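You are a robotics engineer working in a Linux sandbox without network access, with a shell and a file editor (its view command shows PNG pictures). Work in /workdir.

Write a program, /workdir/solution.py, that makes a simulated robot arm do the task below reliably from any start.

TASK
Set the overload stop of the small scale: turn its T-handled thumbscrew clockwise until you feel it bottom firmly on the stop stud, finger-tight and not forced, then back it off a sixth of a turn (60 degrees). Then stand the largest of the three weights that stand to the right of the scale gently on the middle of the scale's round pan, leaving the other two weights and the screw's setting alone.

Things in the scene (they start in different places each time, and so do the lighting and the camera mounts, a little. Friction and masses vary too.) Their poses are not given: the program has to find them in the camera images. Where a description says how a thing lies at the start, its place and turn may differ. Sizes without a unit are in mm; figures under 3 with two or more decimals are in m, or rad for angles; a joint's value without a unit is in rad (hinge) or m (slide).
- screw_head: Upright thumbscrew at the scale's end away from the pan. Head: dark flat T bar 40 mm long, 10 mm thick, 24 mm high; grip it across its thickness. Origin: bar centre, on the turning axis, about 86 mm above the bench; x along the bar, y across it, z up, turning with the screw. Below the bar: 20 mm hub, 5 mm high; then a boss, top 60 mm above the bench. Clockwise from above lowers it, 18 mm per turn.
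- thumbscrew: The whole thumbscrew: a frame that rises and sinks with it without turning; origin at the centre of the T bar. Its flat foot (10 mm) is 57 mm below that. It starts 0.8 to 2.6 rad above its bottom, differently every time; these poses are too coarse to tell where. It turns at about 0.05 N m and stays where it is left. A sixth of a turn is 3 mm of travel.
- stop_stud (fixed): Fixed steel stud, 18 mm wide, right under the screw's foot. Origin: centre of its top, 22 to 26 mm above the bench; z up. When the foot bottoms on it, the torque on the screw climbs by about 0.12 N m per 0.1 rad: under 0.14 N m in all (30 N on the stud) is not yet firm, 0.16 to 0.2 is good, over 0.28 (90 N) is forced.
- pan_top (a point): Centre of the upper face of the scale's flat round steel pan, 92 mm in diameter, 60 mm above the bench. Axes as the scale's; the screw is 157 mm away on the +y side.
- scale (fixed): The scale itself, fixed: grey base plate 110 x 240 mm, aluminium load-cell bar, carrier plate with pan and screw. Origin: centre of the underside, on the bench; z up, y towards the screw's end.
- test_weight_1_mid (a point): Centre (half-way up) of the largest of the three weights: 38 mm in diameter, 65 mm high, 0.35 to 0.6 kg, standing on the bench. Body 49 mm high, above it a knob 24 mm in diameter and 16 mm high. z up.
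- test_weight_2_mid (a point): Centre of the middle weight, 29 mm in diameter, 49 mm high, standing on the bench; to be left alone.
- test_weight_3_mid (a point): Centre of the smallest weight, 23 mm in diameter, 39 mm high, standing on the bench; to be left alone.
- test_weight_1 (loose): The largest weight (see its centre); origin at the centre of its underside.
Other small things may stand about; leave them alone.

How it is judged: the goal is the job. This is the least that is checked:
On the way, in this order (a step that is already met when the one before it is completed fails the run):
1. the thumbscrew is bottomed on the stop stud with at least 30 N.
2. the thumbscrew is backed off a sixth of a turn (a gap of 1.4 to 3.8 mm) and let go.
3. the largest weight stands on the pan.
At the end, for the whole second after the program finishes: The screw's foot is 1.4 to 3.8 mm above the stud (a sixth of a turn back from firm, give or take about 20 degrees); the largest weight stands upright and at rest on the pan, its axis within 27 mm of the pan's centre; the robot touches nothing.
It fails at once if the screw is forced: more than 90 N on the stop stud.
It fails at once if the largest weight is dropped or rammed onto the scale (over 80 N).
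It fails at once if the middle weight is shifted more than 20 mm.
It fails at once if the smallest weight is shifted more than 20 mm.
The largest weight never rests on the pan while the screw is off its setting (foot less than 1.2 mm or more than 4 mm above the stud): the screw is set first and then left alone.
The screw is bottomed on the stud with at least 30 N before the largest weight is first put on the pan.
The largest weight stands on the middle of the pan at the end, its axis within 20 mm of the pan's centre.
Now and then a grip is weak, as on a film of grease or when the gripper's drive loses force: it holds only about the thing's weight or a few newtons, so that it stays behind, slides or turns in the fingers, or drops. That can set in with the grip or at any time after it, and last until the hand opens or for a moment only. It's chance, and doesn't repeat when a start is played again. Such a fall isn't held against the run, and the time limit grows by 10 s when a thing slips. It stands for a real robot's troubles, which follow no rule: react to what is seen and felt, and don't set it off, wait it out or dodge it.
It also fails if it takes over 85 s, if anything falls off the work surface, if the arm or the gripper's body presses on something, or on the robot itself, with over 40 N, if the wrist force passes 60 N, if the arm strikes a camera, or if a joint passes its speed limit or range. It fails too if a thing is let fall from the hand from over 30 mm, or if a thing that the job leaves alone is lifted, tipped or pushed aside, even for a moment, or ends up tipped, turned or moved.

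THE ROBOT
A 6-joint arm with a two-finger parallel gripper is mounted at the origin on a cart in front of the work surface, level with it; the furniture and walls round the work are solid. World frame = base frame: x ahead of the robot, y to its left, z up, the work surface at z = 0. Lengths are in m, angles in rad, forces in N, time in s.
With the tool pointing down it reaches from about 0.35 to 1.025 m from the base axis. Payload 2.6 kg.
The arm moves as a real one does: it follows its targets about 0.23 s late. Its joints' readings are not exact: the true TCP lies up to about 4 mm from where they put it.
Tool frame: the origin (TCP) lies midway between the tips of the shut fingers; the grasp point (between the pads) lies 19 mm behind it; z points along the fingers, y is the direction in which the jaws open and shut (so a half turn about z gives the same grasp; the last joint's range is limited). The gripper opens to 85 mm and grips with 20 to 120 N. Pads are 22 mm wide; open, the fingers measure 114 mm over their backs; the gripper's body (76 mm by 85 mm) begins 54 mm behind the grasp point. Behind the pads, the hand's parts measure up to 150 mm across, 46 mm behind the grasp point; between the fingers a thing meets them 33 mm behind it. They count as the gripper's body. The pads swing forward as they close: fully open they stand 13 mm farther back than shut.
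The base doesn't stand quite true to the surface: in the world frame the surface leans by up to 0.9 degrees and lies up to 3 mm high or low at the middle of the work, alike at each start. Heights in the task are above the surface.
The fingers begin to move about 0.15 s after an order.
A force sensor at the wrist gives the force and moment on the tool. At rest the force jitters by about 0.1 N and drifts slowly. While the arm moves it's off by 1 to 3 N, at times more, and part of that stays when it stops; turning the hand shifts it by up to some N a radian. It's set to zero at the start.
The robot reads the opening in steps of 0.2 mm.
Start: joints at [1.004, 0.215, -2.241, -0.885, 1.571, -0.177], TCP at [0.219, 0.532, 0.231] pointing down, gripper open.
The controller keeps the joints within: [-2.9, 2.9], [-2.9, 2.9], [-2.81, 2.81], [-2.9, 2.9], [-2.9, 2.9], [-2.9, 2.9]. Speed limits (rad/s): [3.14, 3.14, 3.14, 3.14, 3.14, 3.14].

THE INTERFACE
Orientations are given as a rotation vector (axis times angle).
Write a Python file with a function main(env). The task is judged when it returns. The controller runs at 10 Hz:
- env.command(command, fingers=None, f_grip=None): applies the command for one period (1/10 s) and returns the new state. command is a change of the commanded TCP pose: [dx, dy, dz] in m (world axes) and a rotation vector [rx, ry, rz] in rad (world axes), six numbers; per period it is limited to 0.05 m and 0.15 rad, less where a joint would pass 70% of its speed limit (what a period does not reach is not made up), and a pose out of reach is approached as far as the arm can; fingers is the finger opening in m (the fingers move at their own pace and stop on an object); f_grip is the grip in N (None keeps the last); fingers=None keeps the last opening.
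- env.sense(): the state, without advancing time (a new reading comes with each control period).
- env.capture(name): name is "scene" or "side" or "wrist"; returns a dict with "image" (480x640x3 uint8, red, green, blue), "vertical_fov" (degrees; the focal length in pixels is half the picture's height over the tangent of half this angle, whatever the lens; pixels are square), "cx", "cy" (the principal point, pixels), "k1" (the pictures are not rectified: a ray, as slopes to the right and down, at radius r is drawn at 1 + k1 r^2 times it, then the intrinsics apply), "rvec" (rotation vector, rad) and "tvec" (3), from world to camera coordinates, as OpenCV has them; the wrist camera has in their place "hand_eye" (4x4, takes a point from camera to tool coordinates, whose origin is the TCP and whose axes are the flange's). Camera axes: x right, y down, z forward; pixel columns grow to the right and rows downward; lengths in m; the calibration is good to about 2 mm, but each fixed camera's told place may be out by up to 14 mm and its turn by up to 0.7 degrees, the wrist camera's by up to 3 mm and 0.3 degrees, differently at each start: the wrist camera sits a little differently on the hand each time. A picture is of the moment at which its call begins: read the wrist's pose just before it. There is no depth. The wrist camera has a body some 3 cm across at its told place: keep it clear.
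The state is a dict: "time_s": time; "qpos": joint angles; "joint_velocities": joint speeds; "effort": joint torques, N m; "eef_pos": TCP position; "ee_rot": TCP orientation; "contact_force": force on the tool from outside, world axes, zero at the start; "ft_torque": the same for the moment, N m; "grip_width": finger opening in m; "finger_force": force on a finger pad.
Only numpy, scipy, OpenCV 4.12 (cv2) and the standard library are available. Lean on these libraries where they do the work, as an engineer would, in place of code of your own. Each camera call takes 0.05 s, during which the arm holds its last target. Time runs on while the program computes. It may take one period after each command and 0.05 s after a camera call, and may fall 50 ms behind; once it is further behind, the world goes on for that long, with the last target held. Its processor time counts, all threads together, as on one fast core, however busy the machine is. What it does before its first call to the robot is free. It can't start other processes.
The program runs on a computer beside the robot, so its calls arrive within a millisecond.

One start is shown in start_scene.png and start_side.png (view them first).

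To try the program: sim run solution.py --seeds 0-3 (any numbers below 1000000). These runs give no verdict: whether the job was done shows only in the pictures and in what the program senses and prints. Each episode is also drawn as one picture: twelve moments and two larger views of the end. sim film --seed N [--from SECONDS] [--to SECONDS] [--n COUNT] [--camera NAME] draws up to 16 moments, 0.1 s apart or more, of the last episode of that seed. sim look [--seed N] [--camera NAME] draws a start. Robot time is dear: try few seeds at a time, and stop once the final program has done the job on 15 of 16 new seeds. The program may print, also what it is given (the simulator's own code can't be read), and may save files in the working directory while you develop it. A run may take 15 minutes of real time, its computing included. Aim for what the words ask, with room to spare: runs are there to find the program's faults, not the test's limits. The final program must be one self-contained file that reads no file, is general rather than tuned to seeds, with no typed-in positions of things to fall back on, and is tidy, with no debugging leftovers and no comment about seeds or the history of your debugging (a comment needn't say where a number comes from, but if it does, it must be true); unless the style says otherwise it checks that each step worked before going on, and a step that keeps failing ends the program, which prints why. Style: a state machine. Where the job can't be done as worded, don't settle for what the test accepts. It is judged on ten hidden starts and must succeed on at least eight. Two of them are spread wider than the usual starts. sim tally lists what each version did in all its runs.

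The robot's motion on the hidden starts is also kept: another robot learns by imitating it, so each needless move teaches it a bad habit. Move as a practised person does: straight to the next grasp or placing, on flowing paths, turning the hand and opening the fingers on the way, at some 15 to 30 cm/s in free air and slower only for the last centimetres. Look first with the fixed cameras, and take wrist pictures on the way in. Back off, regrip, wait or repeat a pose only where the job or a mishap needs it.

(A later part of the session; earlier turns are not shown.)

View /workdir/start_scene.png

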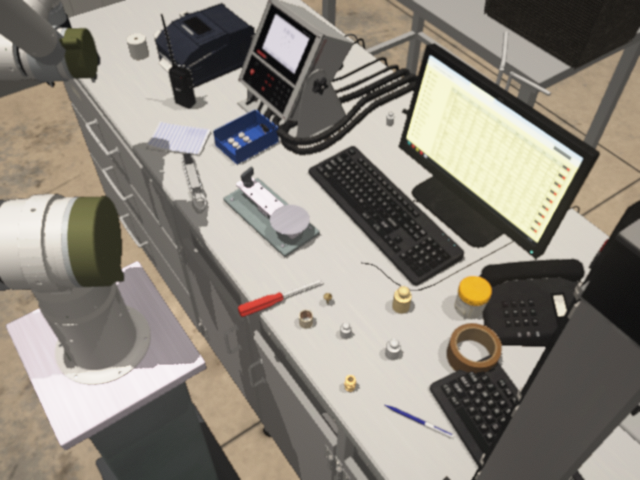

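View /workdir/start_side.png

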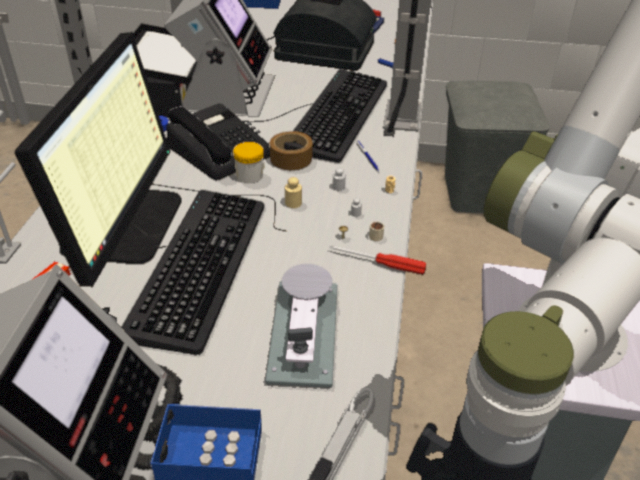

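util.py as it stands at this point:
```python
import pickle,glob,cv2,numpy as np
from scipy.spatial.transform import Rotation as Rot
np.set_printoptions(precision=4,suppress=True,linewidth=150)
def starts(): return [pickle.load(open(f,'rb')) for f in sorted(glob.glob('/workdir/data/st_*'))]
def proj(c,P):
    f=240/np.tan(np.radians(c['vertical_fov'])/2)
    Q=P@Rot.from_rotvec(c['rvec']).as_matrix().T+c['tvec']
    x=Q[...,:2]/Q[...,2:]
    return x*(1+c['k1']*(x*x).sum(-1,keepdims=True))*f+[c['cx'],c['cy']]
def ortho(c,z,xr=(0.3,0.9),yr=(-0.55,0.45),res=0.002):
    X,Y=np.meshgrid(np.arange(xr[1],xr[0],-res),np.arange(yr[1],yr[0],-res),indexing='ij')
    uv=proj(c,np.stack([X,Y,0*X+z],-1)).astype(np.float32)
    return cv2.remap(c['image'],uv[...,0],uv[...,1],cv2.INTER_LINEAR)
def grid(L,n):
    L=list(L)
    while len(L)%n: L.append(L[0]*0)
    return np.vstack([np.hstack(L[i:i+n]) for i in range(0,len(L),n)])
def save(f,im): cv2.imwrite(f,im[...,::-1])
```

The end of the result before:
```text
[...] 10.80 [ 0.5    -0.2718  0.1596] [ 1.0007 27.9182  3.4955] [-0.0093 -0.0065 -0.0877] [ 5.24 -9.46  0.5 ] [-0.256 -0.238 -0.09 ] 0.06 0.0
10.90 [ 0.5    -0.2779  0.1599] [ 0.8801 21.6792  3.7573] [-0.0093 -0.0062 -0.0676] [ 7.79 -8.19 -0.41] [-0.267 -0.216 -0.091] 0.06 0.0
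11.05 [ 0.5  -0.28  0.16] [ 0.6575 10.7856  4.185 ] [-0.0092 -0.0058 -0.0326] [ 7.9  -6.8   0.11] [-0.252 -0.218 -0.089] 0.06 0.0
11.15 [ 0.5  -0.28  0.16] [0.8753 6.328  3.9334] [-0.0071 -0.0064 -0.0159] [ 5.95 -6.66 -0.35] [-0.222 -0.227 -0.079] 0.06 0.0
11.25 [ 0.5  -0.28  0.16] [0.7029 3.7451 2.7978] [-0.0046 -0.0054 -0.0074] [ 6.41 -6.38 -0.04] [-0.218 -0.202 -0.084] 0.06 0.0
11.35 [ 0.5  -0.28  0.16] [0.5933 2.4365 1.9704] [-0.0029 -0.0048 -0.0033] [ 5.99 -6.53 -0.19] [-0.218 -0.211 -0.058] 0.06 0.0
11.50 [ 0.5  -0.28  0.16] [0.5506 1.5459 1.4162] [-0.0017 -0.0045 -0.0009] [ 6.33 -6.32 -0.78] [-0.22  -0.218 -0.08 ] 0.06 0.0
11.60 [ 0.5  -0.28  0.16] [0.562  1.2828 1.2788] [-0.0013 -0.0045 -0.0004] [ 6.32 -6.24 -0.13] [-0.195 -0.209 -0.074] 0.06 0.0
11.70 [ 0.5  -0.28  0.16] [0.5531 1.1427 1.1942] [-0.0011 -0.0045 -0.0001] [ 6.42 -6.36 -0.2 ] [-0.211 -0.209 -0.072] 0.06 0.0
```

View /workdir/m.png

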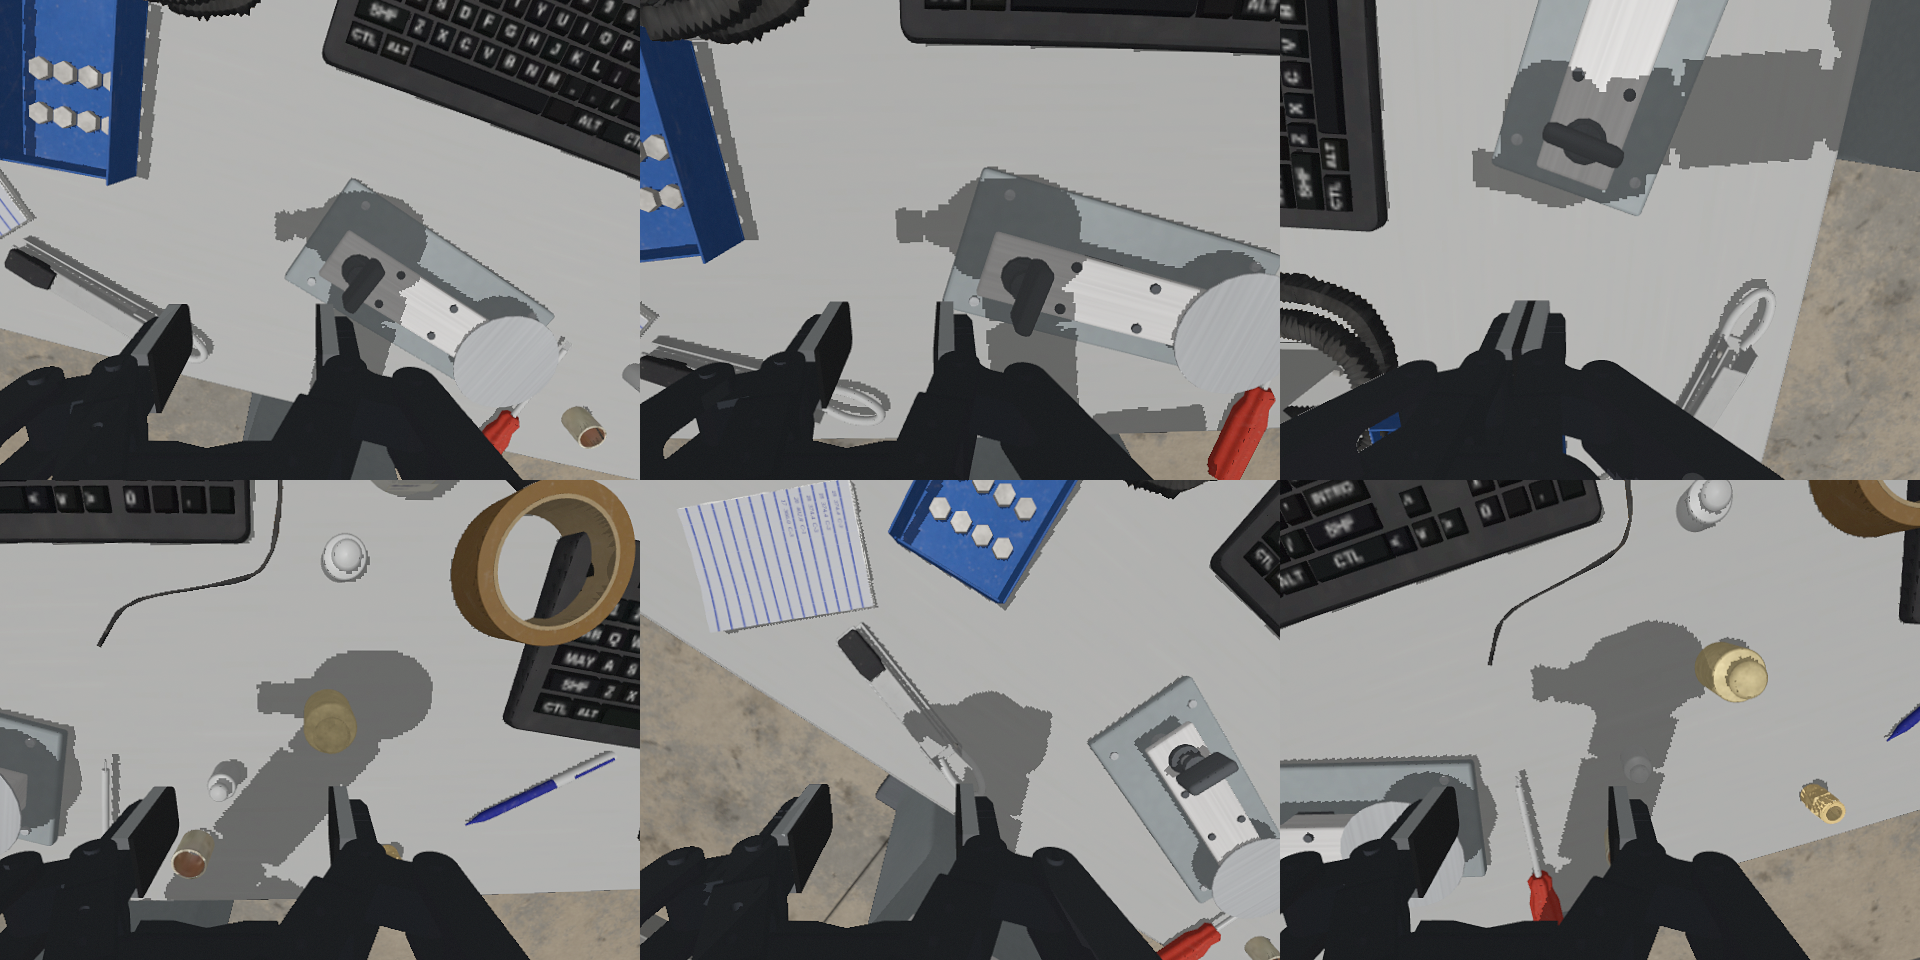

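```bash
cd /workdir; cat >> util.py <<'E'
def wcam(s,c):
    T=np.eye(4);T[:3,:3]=Rot.from_rotvec(s['ee_rot']).as_matrix();T[:3,3]=s['eef_pos']
    W=np.linalg.inv(T@c['hand_eye']); c=dict(c); c['rvec']=Rot.from_matrix(W[:3,:3]).as_rotvec(); c['tvec']=W[:3,3]; return c
def zoom(c,P,r=70,k=4,g=0.6):
    u,v=proj(c,np.array(P,float)); im=cv2.getRectSubPix(c['image'],(2*r,2*r),(float(u),float(v)))
    return (255*(cv2.resize(im,None,fx=k,fy=k,interpolation=cv2.INTER_CUBIC)/255.)**g).astype(np.uint8)
E
python3 -c "
from util import *
d,log,pics=pickle.load(open(sorted(glob.glob('data/p1_*'))[-1],'rb'))
C=[wcam(s,c) for s,c,e in pics]
print(len(C))
L=[zoom(C[i],[.515,.15,.08],60) for i in (2,3,4,5,7,11,14,18)]+[zoom(C[i],[.5,-.305,.04],60) for i in (-6,-5,-4,-1)]
save('m.png',grid(L,4))
S=starts()
F=[d['wrist']['image'][290:400,40:440] for d in S[:24]]
save('m2.png',grid(F,4))
"
```

View /workdir/m.png

View /workdir/m2.png

```text
27
```

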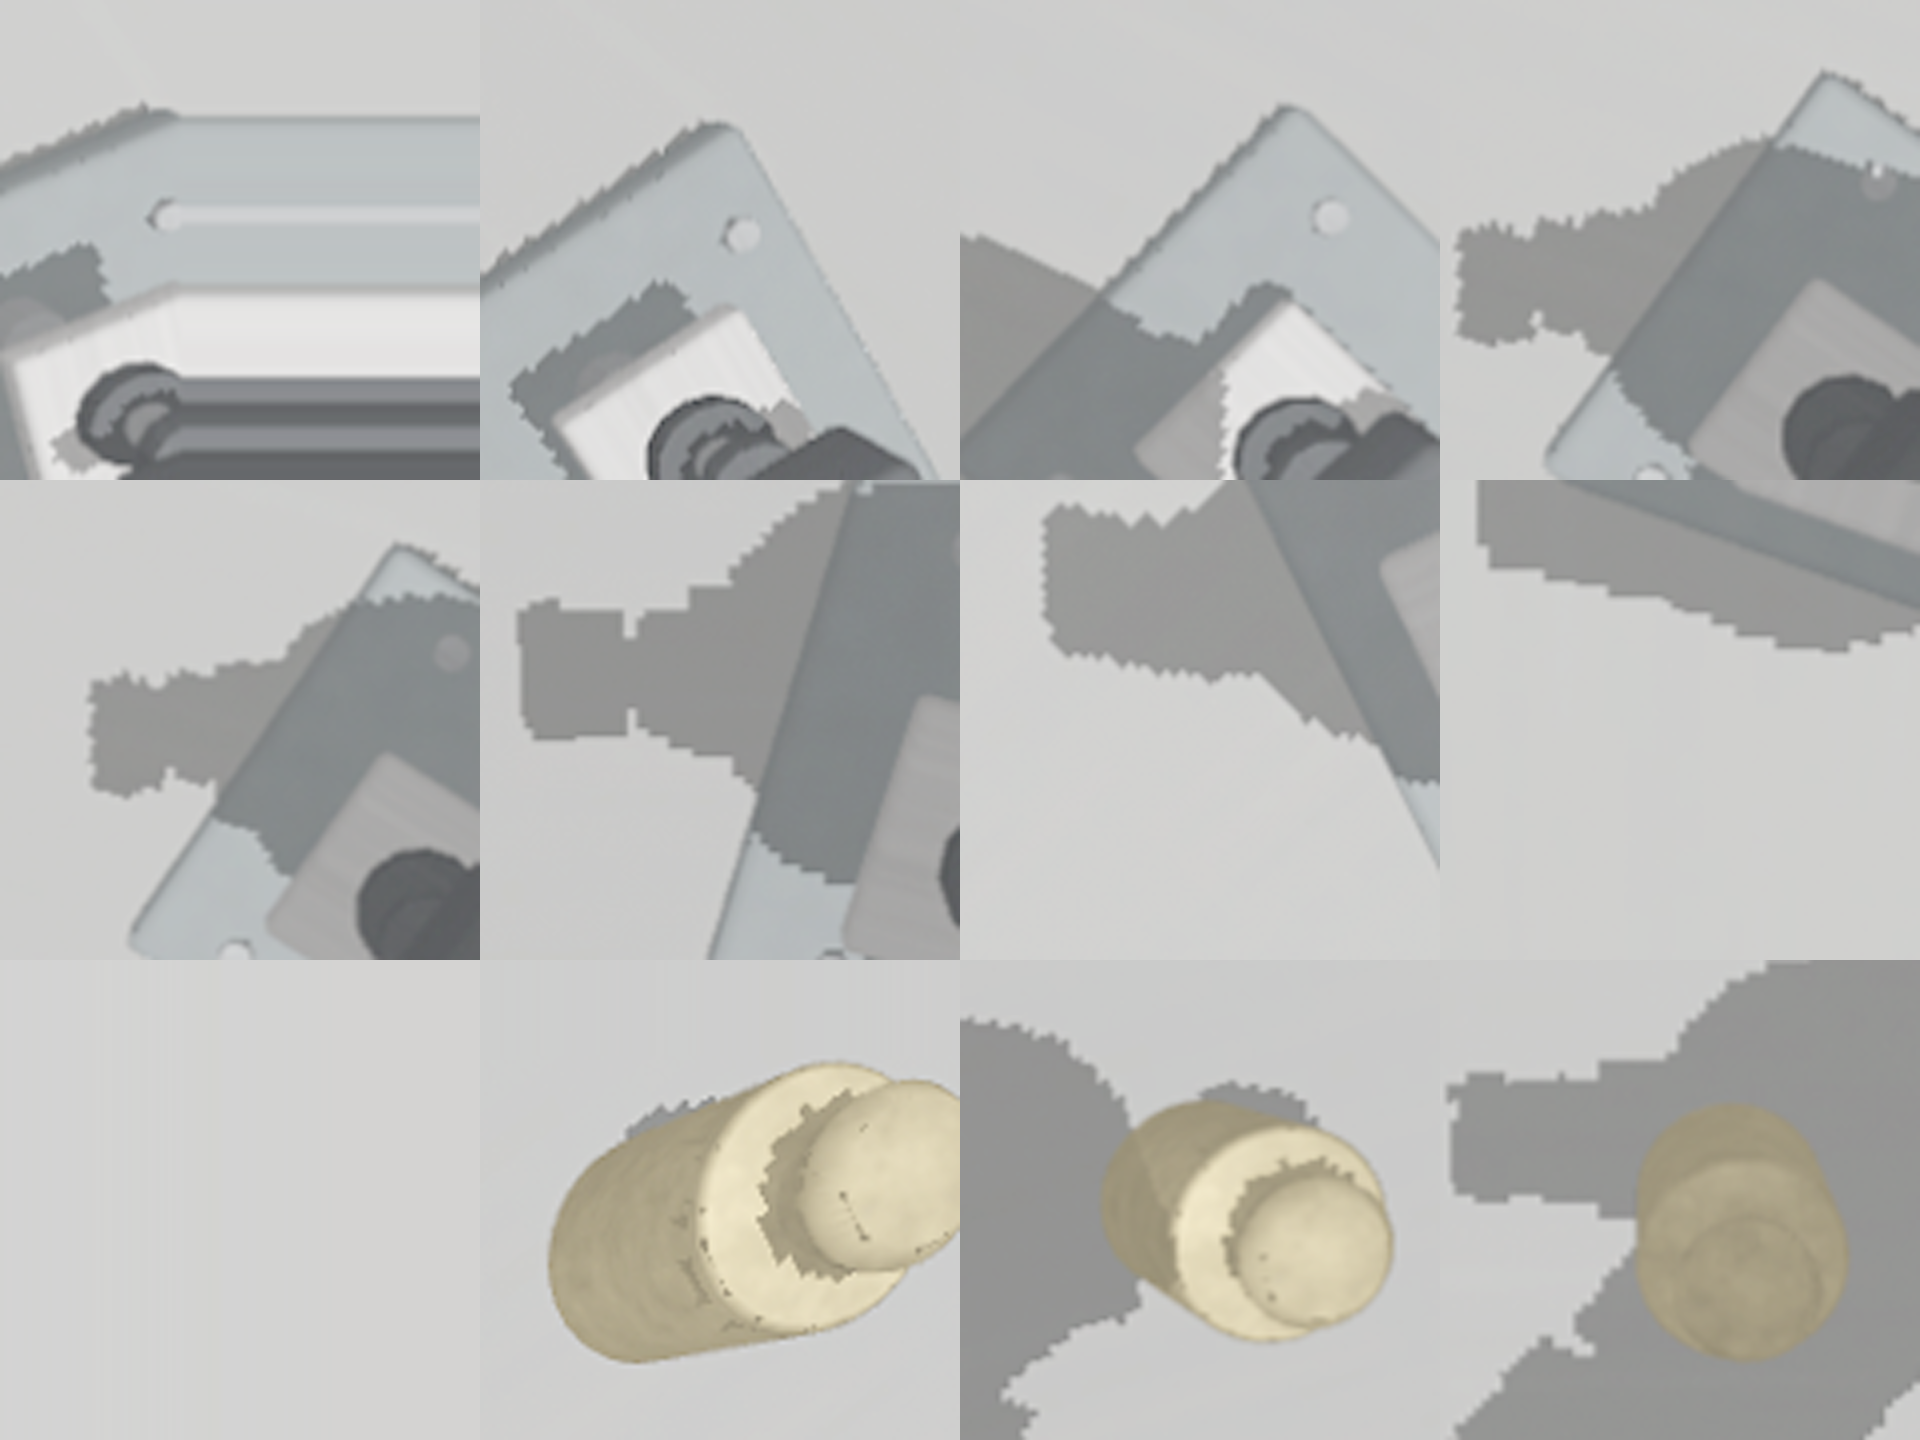

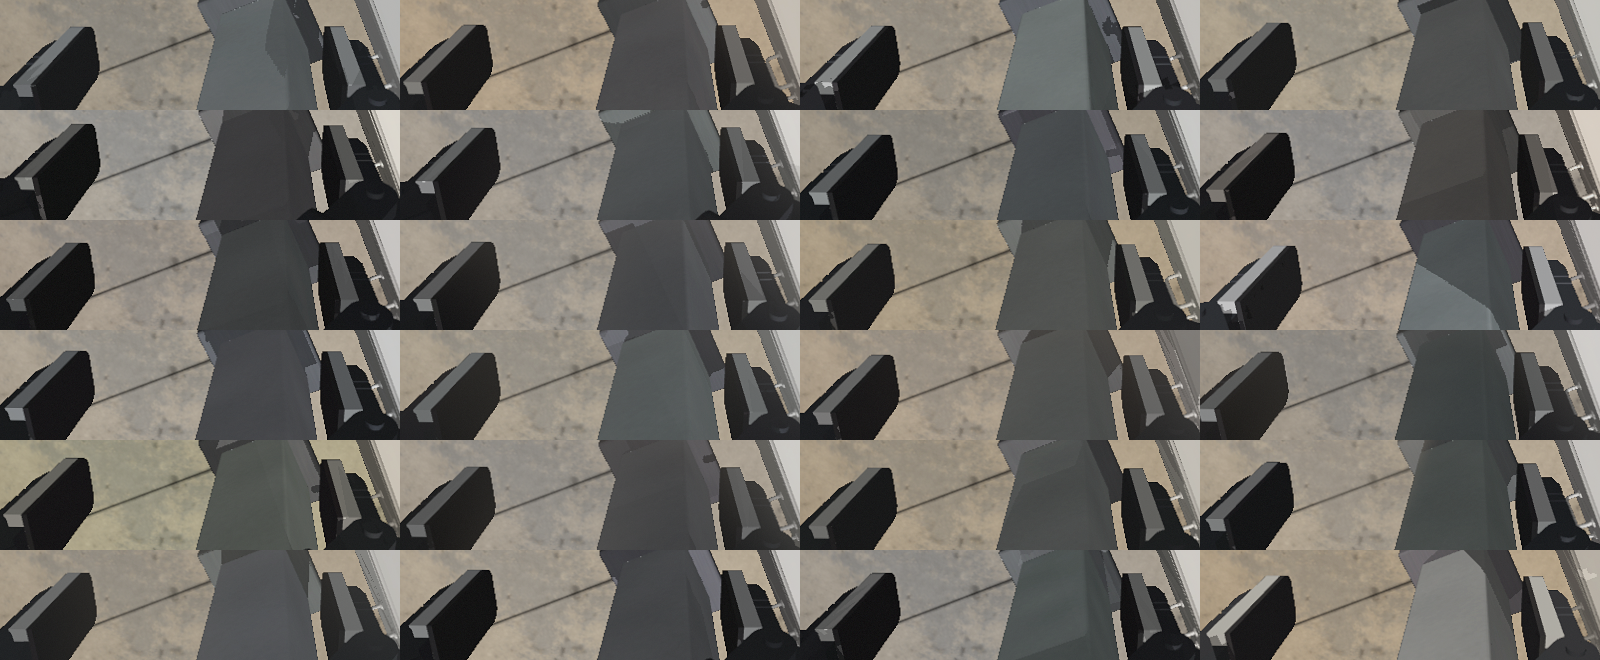

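```bash
cd /workdir; python3 -c "
from util import *
d,log,pics=pickle.load(open(sorted(glob.glob('data/p1_*'))[-1],'rb'))
C=[wcam(s,c) for s,c,e in pics]
L=[]
for i in (4,7,11,15):
  for z in (0.008,0.05,0.06):
    o=ortho(C[i],z,(0.38,0.58),(-0.12,0.2),0.0005); L.append((255*(o/255.)**.7).astype(np.uint8))
save('m.png',grid(L,3))
L=[zoom(C[i],[.505,.112,.08],60) for i in (3,4,5,7,11,14,16,18)]
c=dict(pics[0][1]);c=starts()[0]['wrist'];W=np.linalg.inv(c['hand_eye']);c['rvec']=Rot.from_matrix(W[:3,:3]).as_rotvec();c['tvec']=W[:3,3]
L+=[zoom(c,[0,y,-.02],60) for y in(-.045,.045)]
print(proj(c,np.array([[x,y,z] for y in (-.0427,.0427) for x in (.011,-.011) for z in(-.013,-.05)])))
save('m2.png',grid(L,4))
"
```

View /workdir/m.png

View /workdir/m2.png

```text
[[134.1123 302.7528]
 [ 78.7707 361.2708]
 [142.0303 353.4481]
 [ 92.5908 423.241 ]
 [362.4323 303.2592]
 [378.9968 362.6921]
 [360.029  354.1766]
 [374.779  425.0697]]
```

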